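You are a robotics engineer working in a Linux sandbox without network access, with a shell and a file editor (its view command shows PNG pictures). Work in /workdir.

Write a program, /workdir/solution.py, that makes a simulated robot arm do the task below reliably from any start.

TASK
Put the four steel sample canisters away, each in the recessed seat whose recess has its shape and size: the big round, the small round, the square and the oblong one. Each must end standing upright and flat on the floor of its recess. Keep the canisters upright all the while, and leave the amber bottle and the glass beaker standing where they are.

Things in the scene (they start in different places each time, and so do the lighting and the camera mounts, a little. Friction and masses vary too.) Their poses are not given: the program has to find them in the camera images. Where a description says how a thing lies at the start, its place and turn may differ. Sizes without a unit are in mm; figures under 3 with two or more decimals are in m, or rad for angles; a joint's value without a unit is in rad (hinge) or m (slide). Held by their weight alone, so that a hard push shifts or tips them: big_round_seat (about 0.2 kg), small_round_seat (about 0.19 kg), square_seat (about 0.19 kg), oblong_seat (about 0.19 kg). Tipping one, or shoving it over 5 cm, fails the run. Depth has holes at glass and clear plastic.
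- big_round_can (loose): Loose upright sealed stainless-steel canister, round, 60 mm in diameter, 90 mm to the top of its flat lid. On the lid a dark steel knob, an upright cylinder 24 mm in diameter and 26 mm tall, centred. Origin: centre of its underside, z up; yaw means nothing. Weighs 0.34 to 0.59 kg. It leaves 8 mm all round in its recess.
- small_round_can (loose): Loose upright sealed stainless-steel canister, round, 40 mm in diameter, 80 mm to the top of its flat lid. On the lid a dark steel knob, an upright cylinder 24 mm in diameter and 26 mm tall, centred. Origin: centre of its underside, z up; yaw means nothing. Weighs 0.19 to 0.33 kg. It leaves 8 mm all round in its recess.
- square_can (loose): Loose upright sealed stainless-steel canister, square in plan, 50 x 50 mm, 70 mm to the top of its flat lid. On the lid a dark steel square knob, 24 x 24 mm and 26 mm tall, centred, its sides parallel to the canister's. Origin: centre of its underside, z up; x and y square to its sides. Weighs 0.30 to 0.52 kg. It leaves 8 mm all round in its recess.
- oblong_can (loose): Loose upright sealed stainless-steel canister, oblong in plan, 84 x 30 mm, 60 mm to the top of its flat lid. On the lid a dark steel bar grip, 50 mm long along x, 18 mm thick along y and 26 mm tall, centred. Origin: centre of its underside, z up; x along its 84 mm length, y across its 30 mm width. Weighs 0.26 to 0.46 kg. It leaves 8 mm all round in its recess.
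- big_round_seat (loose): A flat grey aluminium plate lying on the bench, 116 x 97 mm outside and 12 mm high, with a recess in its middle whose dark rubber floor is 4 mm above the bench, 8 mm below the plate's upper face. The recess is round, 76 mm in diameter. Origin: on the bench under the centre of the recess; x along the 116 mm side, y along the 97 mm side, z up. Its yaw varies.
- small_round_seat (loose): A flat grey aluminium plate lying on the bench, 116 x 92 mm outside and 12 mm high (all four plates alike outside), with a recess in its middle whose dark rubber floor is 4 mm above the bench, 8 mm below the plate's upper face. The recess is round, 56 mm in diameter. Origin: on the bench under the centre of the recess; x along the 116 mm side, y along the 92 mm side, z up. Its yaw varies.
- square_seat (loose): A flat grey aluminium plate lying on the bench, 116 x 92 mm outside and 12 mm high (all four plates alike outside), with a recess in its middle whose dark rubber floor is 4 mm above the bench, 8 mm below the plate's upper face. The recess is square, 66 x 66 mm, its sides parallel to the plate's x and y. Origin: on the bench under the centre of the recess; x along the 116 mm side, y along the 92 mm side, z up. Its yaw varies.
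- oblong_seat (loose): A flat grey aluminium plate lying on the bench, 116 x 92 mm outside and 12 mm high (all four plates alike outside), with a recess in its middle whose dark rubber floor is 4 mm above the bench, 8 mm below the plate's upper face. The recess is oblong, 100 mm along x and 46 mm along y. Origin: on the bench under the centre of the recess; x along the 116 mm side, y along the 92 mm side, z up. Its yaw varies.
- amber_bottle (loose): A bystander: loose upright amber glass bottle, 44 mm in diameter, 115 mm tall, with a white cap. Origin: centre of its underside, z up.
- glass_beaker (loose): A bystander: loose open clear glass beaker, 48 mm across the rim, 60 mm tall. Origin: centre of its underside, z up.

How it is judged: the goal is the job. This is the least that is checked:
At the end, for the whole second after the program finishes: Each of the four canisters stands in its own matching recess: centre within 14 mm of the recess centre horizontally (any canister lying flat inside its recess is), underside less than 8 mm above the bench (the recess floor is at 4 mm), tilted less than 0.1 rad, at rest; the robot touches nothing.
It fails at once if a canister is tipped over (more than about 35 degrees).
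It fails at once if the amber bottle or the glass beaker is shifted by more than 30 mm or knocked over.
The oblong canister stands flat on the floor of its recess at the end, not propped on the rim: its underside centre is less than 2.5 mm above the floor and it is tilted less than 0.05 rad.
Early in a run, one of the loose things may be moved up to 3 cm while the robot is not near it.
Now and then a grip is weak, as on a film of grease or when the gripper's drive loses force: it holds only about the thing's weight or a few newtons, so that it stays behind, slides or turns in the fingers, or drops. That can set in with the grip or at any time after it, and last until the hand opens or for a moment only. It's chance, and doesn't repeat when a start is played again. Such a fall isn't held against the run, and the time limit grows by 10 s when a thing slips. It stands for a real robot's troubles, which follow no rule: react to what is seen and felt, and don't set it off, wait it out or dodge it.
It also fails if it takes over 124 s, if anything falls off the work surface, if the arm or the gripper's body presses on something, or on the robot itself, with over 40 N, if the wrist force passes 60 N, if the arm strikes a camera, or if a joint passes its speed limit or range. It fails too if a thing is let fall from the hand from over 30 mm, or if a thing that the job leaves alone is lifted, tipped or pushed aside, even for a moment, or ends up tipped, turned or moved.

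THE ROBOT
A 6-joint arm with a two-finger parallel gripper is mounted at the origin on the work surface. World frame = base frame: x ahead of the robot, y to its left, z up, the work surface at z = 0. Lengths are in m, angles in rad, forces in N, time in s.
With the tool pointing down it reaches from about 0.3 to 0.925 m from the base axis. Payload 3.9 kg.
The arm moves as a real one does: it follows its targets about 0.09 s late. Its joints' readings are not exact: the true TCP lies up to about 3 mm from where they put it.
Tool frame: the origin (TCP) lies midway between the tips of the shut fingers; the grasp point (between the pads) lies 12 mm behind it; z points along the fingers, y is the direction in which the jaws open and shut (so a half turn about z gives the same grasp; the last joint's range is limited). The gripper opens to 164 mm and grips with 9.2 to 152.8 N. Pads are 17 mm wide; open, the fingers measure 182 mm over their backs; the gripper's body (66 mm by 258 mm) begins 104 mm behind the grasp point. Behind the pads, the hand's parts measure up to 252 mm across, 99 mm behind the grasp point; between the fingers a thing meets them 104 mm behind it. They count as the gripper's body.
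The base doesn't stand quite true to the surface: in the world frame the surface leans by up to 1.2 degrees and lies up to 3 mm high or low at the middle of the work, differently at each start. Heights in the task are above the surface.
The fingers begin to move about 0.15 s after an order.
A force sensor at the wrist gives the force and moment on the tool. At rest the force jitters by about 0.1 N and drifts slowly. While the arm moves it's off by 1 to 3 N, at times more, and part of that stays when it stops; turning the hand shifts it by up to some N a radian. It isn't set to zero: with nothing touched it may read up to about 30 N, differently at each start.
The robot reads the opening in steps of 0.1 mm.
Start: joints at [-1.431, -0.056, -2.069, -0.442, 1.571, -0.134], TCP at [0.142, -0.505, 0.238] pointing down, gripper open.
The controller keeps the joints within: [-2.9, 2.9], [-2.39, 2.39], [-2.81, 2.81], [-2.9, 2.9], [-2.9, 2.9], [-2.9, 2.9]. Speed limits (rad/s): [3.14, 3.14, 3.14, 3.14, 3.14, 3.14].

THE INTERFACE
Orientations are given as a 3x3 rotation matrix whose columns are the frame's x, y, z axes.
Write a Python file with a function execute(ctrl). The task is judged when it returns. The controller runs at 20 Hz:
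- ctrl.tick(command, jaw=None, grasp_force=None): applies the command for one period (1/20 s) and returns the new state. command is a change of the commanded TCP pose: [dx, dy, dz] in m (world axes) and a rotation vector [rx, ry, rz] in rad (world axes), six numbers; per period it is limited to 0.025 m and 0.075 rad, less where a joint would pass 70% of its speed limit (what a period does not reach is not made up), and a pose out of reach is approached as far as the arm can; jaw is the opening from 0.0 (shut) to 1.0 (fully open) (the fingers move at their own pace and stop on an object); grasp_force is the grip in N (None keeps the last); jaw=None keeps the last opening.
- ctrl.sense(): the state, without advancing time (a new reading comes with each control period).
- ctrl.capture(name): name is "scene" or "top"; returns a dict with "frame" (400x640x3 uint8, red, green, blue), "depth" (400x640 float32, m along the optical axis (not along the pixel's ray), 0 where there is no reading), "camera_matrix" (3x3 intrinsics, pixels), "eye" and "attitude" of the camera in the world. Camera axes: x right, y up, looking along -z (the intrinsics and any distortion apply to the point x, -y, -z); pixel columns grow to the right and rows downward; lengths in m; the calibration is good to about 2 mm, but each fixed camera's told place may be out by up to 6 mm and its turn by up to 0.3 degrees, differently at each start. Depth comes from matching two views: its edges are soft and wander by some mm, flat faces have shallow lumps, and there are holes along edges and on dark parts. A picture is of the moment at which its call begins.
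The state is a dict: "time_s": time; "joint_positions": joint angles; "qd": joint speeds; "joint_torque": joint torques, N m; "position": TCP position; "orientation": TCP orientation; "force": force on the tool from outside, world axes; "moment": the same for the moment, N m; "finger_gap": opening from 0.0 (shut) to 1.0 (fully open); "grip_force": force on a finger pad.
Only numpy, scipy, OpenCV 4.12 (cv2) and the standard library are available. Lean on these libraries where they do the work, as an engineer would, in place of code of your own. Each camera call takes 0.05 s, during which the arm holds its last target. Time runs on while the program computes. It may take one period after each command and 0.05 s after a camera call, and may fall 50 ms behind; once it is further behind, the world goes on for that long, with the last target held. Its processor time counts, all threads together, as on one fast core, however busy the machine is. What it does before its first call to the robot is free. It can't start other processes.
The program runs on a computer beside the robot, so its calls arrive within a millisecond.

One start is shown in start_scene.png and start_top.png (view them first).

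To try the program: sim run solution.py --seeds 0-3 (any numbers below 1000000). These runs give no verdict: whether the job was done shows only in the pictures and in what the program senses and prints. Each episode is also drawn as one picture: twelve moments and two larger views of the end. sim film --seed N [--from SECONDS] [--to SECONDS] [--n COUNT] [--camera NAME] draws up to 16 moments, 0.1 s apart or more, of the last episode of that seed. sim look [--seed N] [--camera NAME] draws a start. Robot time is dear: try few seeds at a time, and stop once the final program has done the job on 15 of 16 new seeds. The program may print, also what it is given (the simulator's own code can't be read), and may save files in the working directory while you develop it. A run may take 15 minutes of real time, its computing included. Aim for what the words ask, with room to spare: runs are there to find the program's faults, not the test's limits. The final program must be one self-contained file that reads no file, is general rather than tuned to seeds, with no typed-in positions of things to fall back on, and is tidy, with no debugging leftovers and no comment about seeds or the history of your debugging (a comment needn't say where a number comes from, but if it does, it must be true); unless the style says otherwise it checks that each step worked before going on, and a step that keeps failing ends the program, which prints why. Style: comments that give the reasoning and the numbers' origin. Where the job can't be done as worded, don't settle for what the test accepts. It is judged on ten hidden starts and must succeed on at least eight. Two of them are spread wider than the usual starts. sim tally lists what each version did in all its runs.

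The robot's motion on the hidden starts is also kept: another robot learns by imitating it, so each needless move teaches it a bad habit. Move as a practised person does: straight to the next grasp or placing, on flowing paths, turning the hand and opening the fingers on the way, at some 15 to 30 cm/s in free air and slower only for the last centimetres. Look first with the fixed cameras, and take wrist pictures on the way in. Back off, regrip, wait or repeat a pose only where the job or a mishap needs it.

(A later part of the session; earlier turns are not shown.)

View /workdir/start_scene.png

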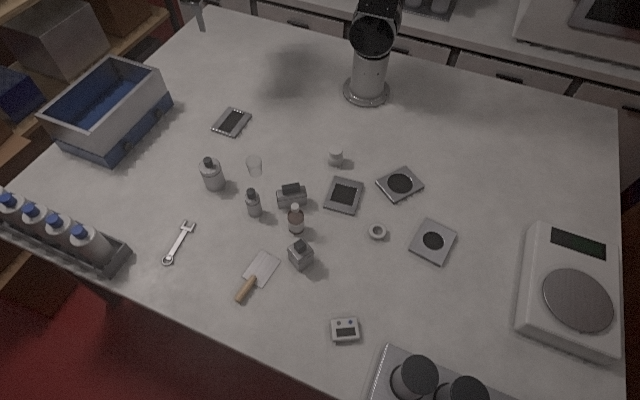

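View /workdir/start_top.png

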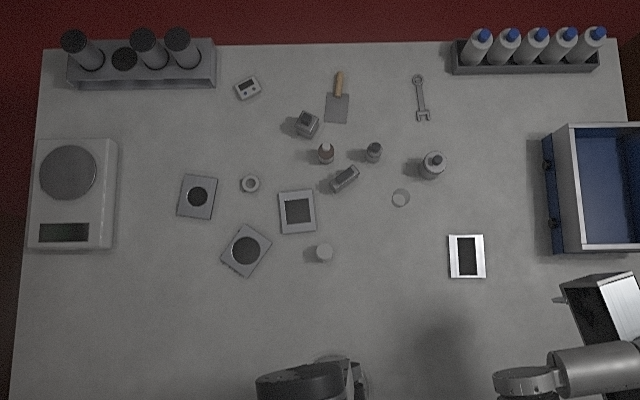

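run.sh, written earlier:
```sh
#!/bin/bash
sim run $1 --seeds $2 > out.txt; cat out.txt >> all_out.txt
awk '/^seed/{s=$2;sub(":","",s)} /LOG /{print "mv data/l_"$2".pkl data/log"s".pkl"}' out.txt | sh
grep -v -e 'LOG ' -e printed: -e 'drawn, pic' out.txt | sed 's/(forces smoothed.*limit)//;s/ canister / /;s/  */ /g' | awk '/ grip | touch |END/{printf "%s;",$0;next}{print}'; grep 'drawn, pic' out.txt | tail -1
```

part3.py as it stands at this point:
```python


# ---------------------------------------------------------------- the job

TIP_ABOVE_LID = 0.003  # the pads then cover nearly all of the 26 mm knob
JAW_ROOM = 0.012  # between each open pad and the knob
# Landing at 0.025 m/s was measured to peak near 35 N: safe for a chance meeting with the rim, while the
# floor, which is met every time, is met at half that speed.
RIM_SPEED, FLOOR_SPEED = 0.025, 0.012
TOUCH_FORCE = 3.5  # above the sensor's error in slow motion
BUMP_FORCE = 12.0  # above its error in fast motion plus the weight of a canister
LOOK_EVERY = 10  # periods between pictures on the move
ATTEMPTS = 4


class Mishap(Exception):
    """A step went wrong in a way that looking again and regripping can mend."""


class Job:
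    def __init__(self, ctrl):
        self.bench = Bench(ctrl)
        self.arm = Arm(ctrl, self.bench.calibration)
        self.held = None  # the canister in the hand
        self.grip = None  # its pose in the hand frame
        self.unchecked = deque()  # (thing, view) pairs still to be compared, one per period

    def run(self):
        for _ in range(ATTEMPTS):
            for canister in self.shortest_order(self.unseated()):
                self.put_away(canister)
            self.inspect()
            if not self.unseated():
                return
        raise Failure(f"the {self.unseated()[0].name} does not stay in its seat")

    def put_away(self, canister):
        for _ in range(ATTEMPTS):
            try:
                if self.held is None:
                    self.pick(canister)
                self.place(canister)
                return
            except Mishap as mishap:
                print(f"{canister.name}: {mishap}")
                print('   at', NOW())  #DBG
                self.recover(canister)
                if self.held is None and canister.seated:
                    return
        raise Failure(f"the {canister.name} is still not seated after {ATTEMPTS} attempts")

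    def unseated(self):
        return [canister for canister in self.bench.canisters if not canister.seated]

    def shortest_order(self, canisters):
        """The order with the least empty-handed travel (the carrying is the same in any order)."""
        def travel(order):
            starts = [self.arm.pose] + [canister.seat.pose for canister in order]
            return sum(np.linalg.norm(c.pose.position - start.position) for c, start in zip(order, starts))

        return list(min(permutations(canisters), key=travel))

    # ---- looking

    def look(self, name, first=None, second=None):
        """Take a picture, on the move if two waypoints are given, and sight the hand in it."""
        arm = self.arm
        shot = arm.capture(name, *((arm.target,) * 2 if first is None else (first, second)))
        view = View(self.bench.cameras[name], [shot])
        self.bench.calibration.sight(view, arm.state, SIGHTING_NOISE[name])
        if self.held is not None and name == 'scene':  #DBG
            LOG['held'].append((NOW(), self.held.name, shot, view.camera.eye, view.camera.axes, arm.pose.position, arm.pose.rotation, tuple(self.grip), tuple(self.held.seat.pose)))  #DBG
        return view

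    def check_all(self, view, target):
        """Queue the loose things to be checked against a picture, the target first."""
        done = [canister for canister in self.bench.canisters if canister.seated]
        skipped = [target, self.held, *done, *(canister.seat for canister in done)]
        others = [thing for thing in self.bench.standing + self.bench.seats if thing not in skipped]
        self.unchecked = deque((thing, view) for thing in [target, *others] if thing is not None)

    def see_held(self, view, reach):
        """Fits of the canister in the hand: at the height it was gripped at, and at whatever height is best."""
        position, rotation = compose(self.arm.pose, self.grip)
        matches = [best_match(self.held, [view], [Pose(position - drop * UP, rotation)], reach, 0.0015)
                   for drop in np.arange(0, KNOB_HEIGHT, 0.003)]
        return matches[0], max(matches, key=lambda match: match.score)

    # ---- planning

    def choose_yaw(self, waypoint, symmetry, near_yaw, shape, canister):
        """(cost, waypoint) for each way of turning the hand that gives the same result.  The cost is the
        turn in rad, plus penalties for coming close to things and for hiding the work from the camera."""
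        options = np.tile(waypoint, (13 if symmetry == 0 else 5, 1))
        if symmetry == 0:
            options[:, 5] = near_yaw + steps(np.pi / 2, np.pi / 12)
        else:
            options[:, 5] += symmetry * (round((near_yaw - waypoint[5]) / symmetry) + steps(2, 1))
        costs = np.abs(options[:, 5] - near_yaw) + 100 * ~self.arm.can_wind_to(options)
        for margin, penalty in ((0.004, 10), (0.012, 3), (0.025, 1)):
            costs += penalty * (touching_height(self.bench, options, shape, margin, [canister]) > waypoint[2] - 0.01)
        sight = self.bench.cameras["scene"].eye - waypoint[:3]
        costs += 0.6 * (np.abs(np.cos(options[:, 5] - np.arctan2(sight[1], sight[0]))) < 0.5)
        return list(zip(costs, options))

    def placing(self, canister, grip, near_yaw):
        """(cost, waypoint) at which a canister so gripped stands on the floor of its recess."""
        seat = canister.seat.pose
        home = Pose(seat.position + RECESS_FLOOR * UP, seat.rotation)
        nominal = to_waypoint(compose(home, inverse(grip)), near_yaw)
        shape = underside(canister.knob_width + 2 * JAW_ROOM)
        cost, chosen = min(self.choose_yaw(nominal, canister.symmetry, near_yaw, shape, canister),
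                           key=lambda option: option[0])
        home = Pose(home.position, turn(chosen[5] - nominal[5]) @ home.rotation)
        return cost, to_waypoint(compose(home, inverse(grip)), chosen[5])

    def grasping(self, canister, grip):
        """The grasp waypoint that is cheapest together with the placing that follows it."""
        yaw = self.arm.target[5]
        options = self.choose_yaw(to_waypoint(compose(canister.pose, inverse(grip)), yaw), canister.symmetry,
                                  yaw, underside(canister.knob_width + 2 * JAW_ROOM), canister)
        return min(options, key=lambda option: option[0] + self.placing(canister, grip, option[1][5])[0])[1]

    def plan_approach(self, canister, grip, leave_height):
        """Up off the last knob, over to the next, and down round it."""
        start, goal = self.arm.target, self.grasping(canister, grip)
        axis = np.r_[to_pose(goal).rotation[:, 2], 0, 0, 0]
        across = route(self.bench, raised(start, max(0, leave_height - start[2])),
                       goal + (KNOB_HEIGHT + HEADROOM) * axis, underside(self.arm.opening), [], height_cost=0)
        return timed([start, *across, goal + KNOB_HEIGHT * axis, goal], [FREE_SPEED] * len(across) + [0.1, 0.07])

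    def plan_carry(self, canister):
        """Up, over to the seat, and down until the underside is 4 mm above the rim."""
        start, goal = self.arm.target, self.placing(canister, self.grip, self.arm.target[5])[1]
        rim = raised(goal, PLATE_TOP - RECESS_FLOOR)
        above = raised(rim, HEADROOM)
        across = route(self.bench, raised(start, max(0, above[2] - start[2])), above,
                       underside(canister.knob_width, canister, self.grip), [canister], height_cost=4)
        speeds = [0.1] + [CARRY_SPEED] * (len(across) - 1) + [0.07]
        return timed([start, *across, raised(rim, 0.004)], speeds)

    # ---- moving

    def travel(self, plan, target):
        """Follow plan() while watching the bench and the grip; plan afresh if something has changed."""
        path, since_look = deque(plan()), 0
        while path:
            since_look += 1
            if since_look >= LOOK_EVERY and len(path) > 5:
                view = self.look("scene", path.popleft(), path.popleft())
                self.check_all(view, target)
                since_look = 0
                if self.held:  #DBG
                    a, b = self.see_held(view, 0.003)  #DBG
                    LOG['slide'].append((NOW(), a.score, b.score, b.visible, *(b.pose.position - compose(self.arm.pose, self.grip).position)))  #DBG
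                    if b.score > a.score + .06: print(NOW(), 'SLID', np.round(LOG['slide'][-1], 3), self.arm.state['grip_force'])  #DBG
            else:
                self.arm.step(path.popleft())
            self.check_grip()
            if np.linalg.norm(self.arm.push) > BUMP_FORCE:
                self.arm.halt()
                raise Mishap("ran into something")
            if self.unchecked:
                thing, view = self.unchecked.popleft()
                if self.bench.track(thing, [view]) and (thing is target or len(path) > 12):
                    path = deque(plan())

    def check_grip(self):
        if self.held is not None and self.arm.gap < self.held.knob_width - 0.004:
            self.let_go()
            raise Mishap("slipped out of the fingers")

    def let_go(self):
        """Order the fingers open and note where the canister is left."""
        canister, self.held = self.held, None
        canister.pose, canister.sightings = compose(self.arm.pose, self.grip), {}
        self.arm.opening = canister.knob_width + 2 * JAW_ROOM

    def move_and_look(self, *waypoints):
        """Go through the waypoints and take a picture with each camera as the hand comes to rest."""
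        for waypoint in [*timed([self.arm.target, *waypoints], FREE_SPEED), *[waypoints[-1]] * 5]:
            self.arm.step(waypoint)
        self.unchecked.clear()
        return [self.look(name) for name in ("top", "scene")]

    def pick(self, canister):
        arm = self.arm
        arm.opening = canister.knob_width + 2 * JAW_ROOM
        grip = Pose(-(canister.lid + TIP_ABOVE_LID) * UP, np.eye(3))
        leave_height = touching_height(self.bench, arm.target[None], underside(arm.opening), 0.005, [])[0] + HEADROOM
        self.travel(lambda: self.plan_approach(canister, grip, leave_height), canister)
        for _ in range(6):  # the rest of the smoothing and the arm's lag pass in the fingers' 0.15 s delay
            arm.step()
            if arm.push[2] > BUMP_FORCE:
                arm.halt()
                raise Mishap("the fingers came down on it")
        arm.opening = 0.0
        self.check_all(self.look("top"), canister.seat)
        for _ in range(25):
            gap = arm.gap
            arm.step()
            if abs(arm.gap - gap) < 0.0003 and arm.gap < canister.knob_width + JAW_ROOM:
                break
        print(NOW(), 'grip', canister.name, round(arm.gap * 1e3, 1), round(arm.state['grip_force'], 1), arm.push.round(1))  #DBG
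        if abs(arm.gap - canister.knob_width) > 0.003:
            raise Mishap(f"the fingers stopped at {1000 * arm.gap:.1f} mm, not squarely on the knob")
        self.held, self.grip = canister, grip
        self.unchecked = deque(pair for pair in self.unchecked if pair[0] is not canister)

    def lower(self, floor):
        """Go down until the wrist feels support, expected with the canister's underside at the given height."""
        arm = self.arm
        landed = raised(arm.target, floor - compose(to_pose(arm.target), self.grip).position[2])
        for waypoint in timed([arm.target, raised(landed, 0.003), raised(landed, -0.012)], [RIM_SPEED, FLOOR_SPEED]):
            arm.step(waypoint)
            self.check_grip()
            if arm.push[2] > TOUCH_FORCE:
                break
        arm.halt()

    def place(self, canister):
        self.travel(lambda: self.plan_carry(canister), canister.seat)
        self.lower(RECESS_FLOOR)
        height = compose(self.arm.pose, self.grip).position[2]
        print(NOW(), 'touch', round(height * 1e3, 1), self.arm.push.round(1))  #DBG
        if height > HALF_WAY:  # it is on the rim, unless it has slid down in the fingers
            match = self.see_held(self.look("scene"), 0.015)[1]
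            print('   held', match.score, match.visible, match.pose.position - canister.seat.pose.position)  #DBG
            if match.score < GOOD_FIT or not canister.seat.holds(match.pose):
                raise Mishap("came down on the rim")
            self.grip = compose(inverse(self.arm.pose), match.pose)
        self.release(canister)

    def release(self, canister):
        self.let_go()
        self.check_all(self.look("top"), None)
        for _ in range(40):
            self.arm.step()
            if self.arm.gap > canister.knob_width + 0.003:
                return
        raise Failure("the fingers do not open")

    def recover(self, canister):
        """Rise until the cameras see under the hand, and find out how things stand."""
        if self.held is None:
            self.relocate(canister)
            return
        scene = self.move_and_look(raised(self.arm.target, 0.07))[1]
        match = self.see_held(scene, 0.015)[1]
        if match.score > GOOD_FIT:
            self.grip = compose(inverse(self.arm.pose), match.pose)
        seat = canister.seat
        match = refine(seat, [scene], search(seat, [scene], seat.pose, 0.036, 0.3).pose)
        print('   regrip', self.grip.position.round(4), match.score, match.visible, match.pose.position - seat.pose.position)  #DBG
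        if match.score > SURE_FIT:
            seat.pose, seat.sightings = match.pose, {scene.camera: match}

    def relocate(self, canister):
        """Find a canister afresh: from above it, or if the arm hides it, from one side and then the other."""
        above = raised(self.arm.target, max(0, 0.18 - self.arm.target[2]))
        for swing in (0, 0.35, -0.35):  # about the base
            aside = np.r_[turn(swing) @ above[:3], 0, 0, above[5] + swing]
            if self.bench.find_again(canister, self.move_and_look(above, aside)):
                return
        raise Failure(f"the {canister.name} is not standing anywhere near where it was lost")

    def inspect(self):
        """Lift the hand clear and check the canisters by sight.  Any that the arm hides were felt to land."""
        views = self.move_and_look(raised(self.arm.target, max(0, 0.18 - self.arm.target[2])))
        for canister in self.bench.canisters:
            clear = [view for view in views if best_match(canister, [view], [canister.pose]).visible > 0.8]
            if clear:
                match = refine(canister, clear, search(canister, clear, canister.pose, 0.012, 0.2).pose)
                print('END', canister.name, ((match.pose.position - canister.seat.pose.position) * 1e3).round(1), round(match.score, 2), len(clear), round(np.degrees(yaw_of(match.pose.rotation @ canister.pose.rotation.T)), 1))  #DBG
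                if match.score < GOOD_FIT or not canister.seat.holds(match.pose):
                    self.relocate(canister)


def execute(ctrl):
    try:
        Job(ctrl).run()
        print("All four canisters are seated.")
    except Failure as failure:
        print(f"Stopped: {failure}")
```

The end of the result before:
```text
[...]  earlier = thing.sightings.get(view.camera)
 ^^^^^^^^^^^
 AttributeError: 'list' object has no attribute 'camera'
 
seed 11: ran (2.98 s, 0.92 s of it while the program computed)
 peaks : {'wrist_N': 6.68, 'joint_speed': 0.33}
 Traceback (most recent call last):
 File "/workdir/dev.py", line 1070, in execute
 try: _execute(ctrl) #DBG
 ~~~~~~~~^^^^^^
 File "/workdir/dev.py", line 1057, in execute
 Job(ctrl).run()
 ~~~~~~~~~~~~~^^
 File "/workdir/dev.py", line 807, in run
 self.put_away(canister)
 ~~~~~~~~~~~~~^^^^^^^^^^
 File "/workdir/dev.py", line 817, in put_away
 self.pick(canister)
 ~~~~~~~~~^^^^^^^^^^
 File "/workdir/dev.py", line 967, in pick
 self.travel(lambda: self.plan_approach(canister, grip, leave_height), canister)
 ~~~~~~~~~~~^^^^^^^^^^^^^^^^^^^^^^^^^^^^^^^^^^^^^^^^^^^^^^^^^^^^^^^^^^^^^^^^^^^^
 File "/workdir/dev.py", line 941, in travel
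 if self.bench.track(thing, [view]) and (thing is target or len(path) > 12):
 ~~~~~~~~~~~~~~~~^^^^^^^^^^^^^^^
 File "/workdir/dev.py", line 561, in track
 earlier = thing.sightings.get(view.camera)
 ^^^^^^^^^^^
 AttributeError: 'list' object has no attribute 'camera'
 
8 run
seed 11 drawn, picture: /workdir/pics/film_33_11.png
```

```bash
cd /workdir; sed -i 's/self.bench.track(thing, \[view\])/self.bench.track(thing, view)/' part3.py; wc -l part?.py; cat part1.py part2.py part3.py dbg.py > dev.py; ./run.sh dev.py 4-5; grep -q Traceback out.txt || ./run.sh dev.py 6-13
```

```text
  460 part1.py
  316 part2.py
  284 part3.py
 1060 total
seed 4: ran (28.35 s, 0.4 s of it while the program computed)
 peaks : {'wrist_N': 26.22, 'joint_speed': 0.48}
 2.85 grip square 23.8 45.0 [0.5 0.5 1.7]; 4.8 MOVED big round seat [-7. 16.5 0. ] 0.0 0.36 0.78 1.0
 5.75 touch 4.3 [-0.4 -0.6 6.9]; 8.7 grip small round 23.1 45.0 [-0.5 0.3 1.5]; 12.75 touch 4.1 [-2.8 -0.5 10.1]; 15.15 grip oblong 17.7 45.0 [-0.3 -0.4 1.3]; 18.9 touch 4.8 [-14.5 5. 28.9]; 21.9 grip big round 23.1 45.0 [ 0.4 -0.1 0.7]; 25.8 touch 3.5 [-0.8 -0.4 5.8]; END big round [ 2.5 -0.9 3.5] 0.67 1 0.0; END small round [0. 2.7 4.1] 0.58 2 -0.0; END square [-2. -1.8 4.3] 0.57 2 -2.0; END oblong [-1.2 -0.4 4.8] 0.54 2 7.4; All four canisters are seated.
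seed 5: ran (29.39 s, 0.64 s of it while the program computed)
 peaks : {'wrist_N': 15.42, 'joint_speed': 0.53}
 3.74 grip square 23.9 44.1 [ 0.2 -0.2 -0. ]; 4.14 MOVED small round seat [ 19. -12. 0.] 0.0 0.27 0.82 1.0
 6.64 touch 3.2 [-3.5 3.3 13.8]; 9.54 grip big round 23.2 45.0 [ 0.5 -0.4 -0. ]; 12.49 touch 4.3 [-3.7 1.1 10.2]; 14.94 grip small round 23.2 45.0 [-0. -0.1 -0.3]; 17.09 SLID [17.09 0.291 0.37 0.33 0.003 0.002 -0.024] 44.984791415627114
 19.09 touch 3.9 [-2.8 -1.3 7.3]; 21.89 grip oblong 17.7 44.9 [0.4 0.2 0.8]; 26.64 touch 3.8 [-3. 5.3 12.5]; END big round [-0.9 -0.6 4.3] 0.61 2 0.0; END small round [-3.7 3.6 3.9] 0.67 2 0.0; END square [ 1.4 -0.3 3.2] 0.57 2 -0.9; END oblong [-0.8 -5.9 3.8] 0.61 2 -0.0; All four canisters are seated.
2 run
seed 5 drawn, picture: /workdir/pics/film_35_5.png
seed 6: ran (27.9 s, 0.65 s of it while the program computed)
 peaks : {'wrist_N': 12.79, 'joint_speed': 0.21}
 4.0 grip oblong 17.7 44.9 [ 0.6 -0.5 1.5]; 4.85 MOVED big round seat [-21.5 -10.5 0. ] 0.0 0.31 0.77 1.0
 7.5 touch 4.9 [-4.3 1.6 9.7]; 10.2 grip square 23.8 44.5 [ 0.8 -0.7 1.6]; 12.65 touch 4.8 [-2. -2. 7.5]; 15.4 grip big round 23.2 45.0 [0.3 0.3 0.5]; 19.7 touch 4.5 [-1.7 1.7 8.3]; 22.0 grip small round 23.2 45.0 [-0.1 -0.1 0.1]; 23.2 MOVED glass beaker [-37.5 -30.5 0. ] 0.0 0.59 0.73 0.72
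 25.3 touch 4.5 [-1.9 3.3 11.5]; END big round [ 1. -1.3 4.5] 0.57 2 -0.0; END small round [-0. 0.5 4.5] 0.69 1 -0.0; END square [-0.3 0.2 4.8] 0.55 2 6.6; END oblong [-1.8 -0.2 4.9] 0.62 2 0.0; All four canisters are seated.
seed 7: ran (28.1 s, 0.85 s of it while the program computed)
 peaks : {'wrist_N': 9.49, 'joint_speed': 0.49}
 3.38 grip big round 23.2 45.0 [-0.4 -0.1 1.8]; 4.33 MOVED oblong seat [23.5 6. 0. ] 0.01 0.17 0.7 1.0
 7.47 touch 3.8 [-0.4 0.3 5.3]; 10.53 grip small round 23.2 45.0 [-0. -0.3 0.4]; 13.03 touch 4.8 [-0.9 -0.9 3.8]; 16.32 grip oblong 17.7 44.9 [ 0.4 -0.2 1.3]; 19.23 touch 4.0 [-5.5 2.4 11.5]; 22.18 grip square 23.8 44.6 [-0.2 0.1 1.1]; 25.38 touch 3.9 [-1.7 1.1 7.9]; END big round [-1.1 0.9 3.8] 0.62 2 0.0; END small round [-1.4 -0.6 4.8] 0.59 2 0.0; END square [2.3 1.5 3.9] 0.63 1 2.0; END oblong [-1.5 0.1 4. ] 0.59 2 -1.7; All four canisters are seated.
seed 8: ran (34.34 s, 0.89 s of it while the program computed)
 peaks : {'wrist_N': 13.25, 'joint_speed': 0.37}
 2.43 MOVED big round seat [18.5 5. 0. ] 0.0 0.3 0.77 1.0
 4.23 grip big round 23.2 44.9 [-0.6 0.1 -0.4]; 6.63 touch 3.9 [-4.6 2. 12.6]; 11.38 grip small round 23.2 45.0 [ 0.2 -0.7 3.6]; 14.63 touch 5.7 [-1.1 -0.7 7.3]; 19.78 grip oblong 17.7 45.0 [ 0.1 -0.9 1.3]; 24.38 touch 5.3 [-3.2 1. 4.5]; 27.08 grip square 23.8 44.9 [-0.5 -0.4 0.7]; 31.63 touch 4.0 [-2.1 1.5 6. ]; END big round [-2.5 -1.6 3.9] 0.59 2 0.0; END small round [-3.2 -5.1 5.7] 0.62 2 -0.0; END square [-1.9 0.3 4. ] 0.6 2 4.6; END oblong [-0.9 -3.6 5.3] 0.59 2 2.9; All four canisters are seated.
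seed 9: ran (29.72 s, 0.78 s of it while the program computed)
 peaks : {'wrist_N': 9.83, 'joint_speed': 0.48}
 2.12 MOVED small round [-12. 21. 0.] 0.0 0.18 0.61 1.0
 3.58 grip big round 23.2 45.0 [-0.2 0.4 0.5]; 7.92 touch 3.0 [-3.5 0.5 9.2]; 11.47 grip small round 23.2 45.0 [-0. -0.3 -0.1]; 14.18 touch 3.9 [-2.9 1.1 8.5]; 16.82 grip square 23.8 44.5 [-0.1 -0.1 1.2]; 21.38 touch 3.4 [-2.7 -2.2 8.7]; 24.32 grip oblong 17.8 44.6 [ 0.1 -0.2 1.4]; 27.02 touch 4.2 [-2.7 0.5 8.8]; END big round [3.1 2. 3. ] 0.56 2 0.0; END small round [-2.1 -2.7 3.9] 0.62 2 0.0; END square [-0.6 3.1 3.4] 0.67 1 -1.7; END oblong [ 0.1 -0.5 4.2] 0.66 1 1.7; All four canisters are seated.
seed 10: ran (28.87 s, 0.62 s of it while the program computed)
 peaks : {'wrist_N': 25.01, 'joint_speed': 0.49}
 3.23 grip square 23.9 44.3 [-0.1 -0.1 0.9]; 4.72 MOVED oblong seat [-13.5 9.5 0. ] 0.01 0.22 0.76 1.0
 6.58 touch 4.0 [-9.3 1.3 19.4]; 9.03 grip big round 23.2 45.0 [ 0.3 -0.2 0.1]; 11.12 touch 5.2 [-3.2 -1.6 11.5]; 13.53 grip small round 23.2 45.0 [-0.3 -0.2 1.5]; 17.32 touch 4.2 [-1.7 -0.5 5. ]; 20.62 grip oblong 17.8 44.7 [-0.3 -0.1 0.8]; 26.18 touch 4.6 [-4.9 -3.3 14.8]; END big round [-1.3 0.3 5.2] 0.55 2 -0.0; END small round [ 1.2 -2.7 4.2] 0.56 2 -0.0; END square [ 1.1 -1.5 4. ] 0.57 2 5.4; END oblong [3. 1.3 4.6] 0.66 1 2.9; All four canisters are seated.
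seed 11: ran (26.81 s, 0.66 s of it while the program computed)
 peaks : {'wrist_N': 18.42, 'joint_speed': 0.5}
 2.56 MOVED big round [ 7. -20.5 0. ] 0.0 0.22 0.63 1.0
 3.76 grip small round 23.2 45.0 [ 0.1 -0.2 1.2]; 7.61 touch 5.4 [-2.1 0.8 6.8]; 7.91 MOVED big round [-1.5 -3. 0. ] 0.0 0.45 0.55 1.0
 10.01 grip big round 23.2 45.0 [0. 0.3 0.3]; 12.16 touch 5.4 [-1.7 -1. 5.8]; 14.66 grip square 23.9 44.2 [-0.3 -0.2 0.4]; 18.91 touch 3.7 [-5.3 -2.7 15.8]; 21.21 grip oblong 17.8 44.7 [0.3 0.2 0.4]; 24.11 touch 4.7 [-2.4 0.8 7.9]; END big round [ 0.7 -0.8 5.4] 0.61 2 -0.0; END small round [-2.2 1.5 5.4] 0.65 2 -0.0; END square [-4.1 1.1 3.7] 0.62 2 -4.6; END oblong [3.1 0. 4.7] 0.68 1 -2.9; All four canisters are seated.
seed 12: ran (30.63 s, 0.73 s of it while the program computed)
 peaks : {'wrist_N': 10.78, 'joint_speed': 0.43}
 2.28 MOVED glass beaker [-2.5 -6. 0. ] 0.0 0.57 0.7 1.0
 3.18 grip small round 23.2 44.9 [0. 0. 1.1]; 3.23 MOVED small round seat [22. 8.5 0. ] 0.0 0.3 0.83 1.0
 8.18 touch 5.2 [-0.8 -0.4 5.2]; 11.58 grip square 24.0 44.0 [-0.1 0.3 0.5]; 11.83 MOVED glass beaker [ 16. -32. 0.] 0.0 0.4 0.59 0.84
 13.93 touch 5.1 [-4.6 0.9 10.6]; 14.83 MOVED glass beaker [-15.5 32. 0. ] 0.0 0.34 0.68 1.0
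 17.63 grip big round 23.2 45.0 [ 0. -0.3 1.2]; 20.73 touch 5.0 [-3.3 -0.5 11.2]; 23.23 grip oblong 17.8 44.8 [-0.5 0.6 0.6]; 23.88 MOVED glass beaker [-7. 9.5 0. ] 0.0 0.44 0.73 0.73
 27.88 touch 4.8 [-2.7 -0.9 5.4]; END big round [ 0.4 -1.5 5. ] 0.54 2 -0.0; END small round [0.2 1.1 5.2] 0.64 1 0.0; END square [ 0.7 -0.3 5.1] 0.62 2 4.6; END oblong [ 0.3 -0.6 4.8] 0.66 1 -1.1; All four canisters are seated.
seed 13: ran (27.43 s, 0.63 s of it while the program computed)
 peaks : {'wrist_N': 9.15, 'joint_speed': 0.3}
 3.73 grip oblong 17.7 44.9 [ 0.2 -0.2 2.1]; 4.23 MOVED oblong seat [ 16. -19.5 0. ] 0.0 0.19 0.78 1.0
 6.13 touch 9.1 [1.3 1.5 5.3]; held 0.6365338745117187 0.9191176470588235 [-0.00033469 -0.00320537 0.00591446]
 9.28 grip big round 23.2 45.0 [0.4 0.6 0.3]; 13.93 touch 3.8 [-0.5 0.1 5. ]; 16.43 grip square 23.8 45.0 [-0.4 0. 1. ]; 19.03 touch 4.0 [-3.4 -0.1 8.9]; 21.58 grip small round 23.2 45.0 [-0.1 -0.4 0.3]; 24.83 touch 4.1 [-1.6 -1.3 10. ]; END big round [0.8 1.1 3.8] 0.62 2 -0.0; END small round [-0.3 1.3 4.1] 0.7 1 0.0; END square [-1. -0.7 4. ] 0.54 2 -5.7; END oblong [-1.8 -5.7 5.9] 0.55 2 2.0; All four canisters are seated.
8 run
seed 13 drawn, picture: /workdir/pics/film_43_13.png
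```

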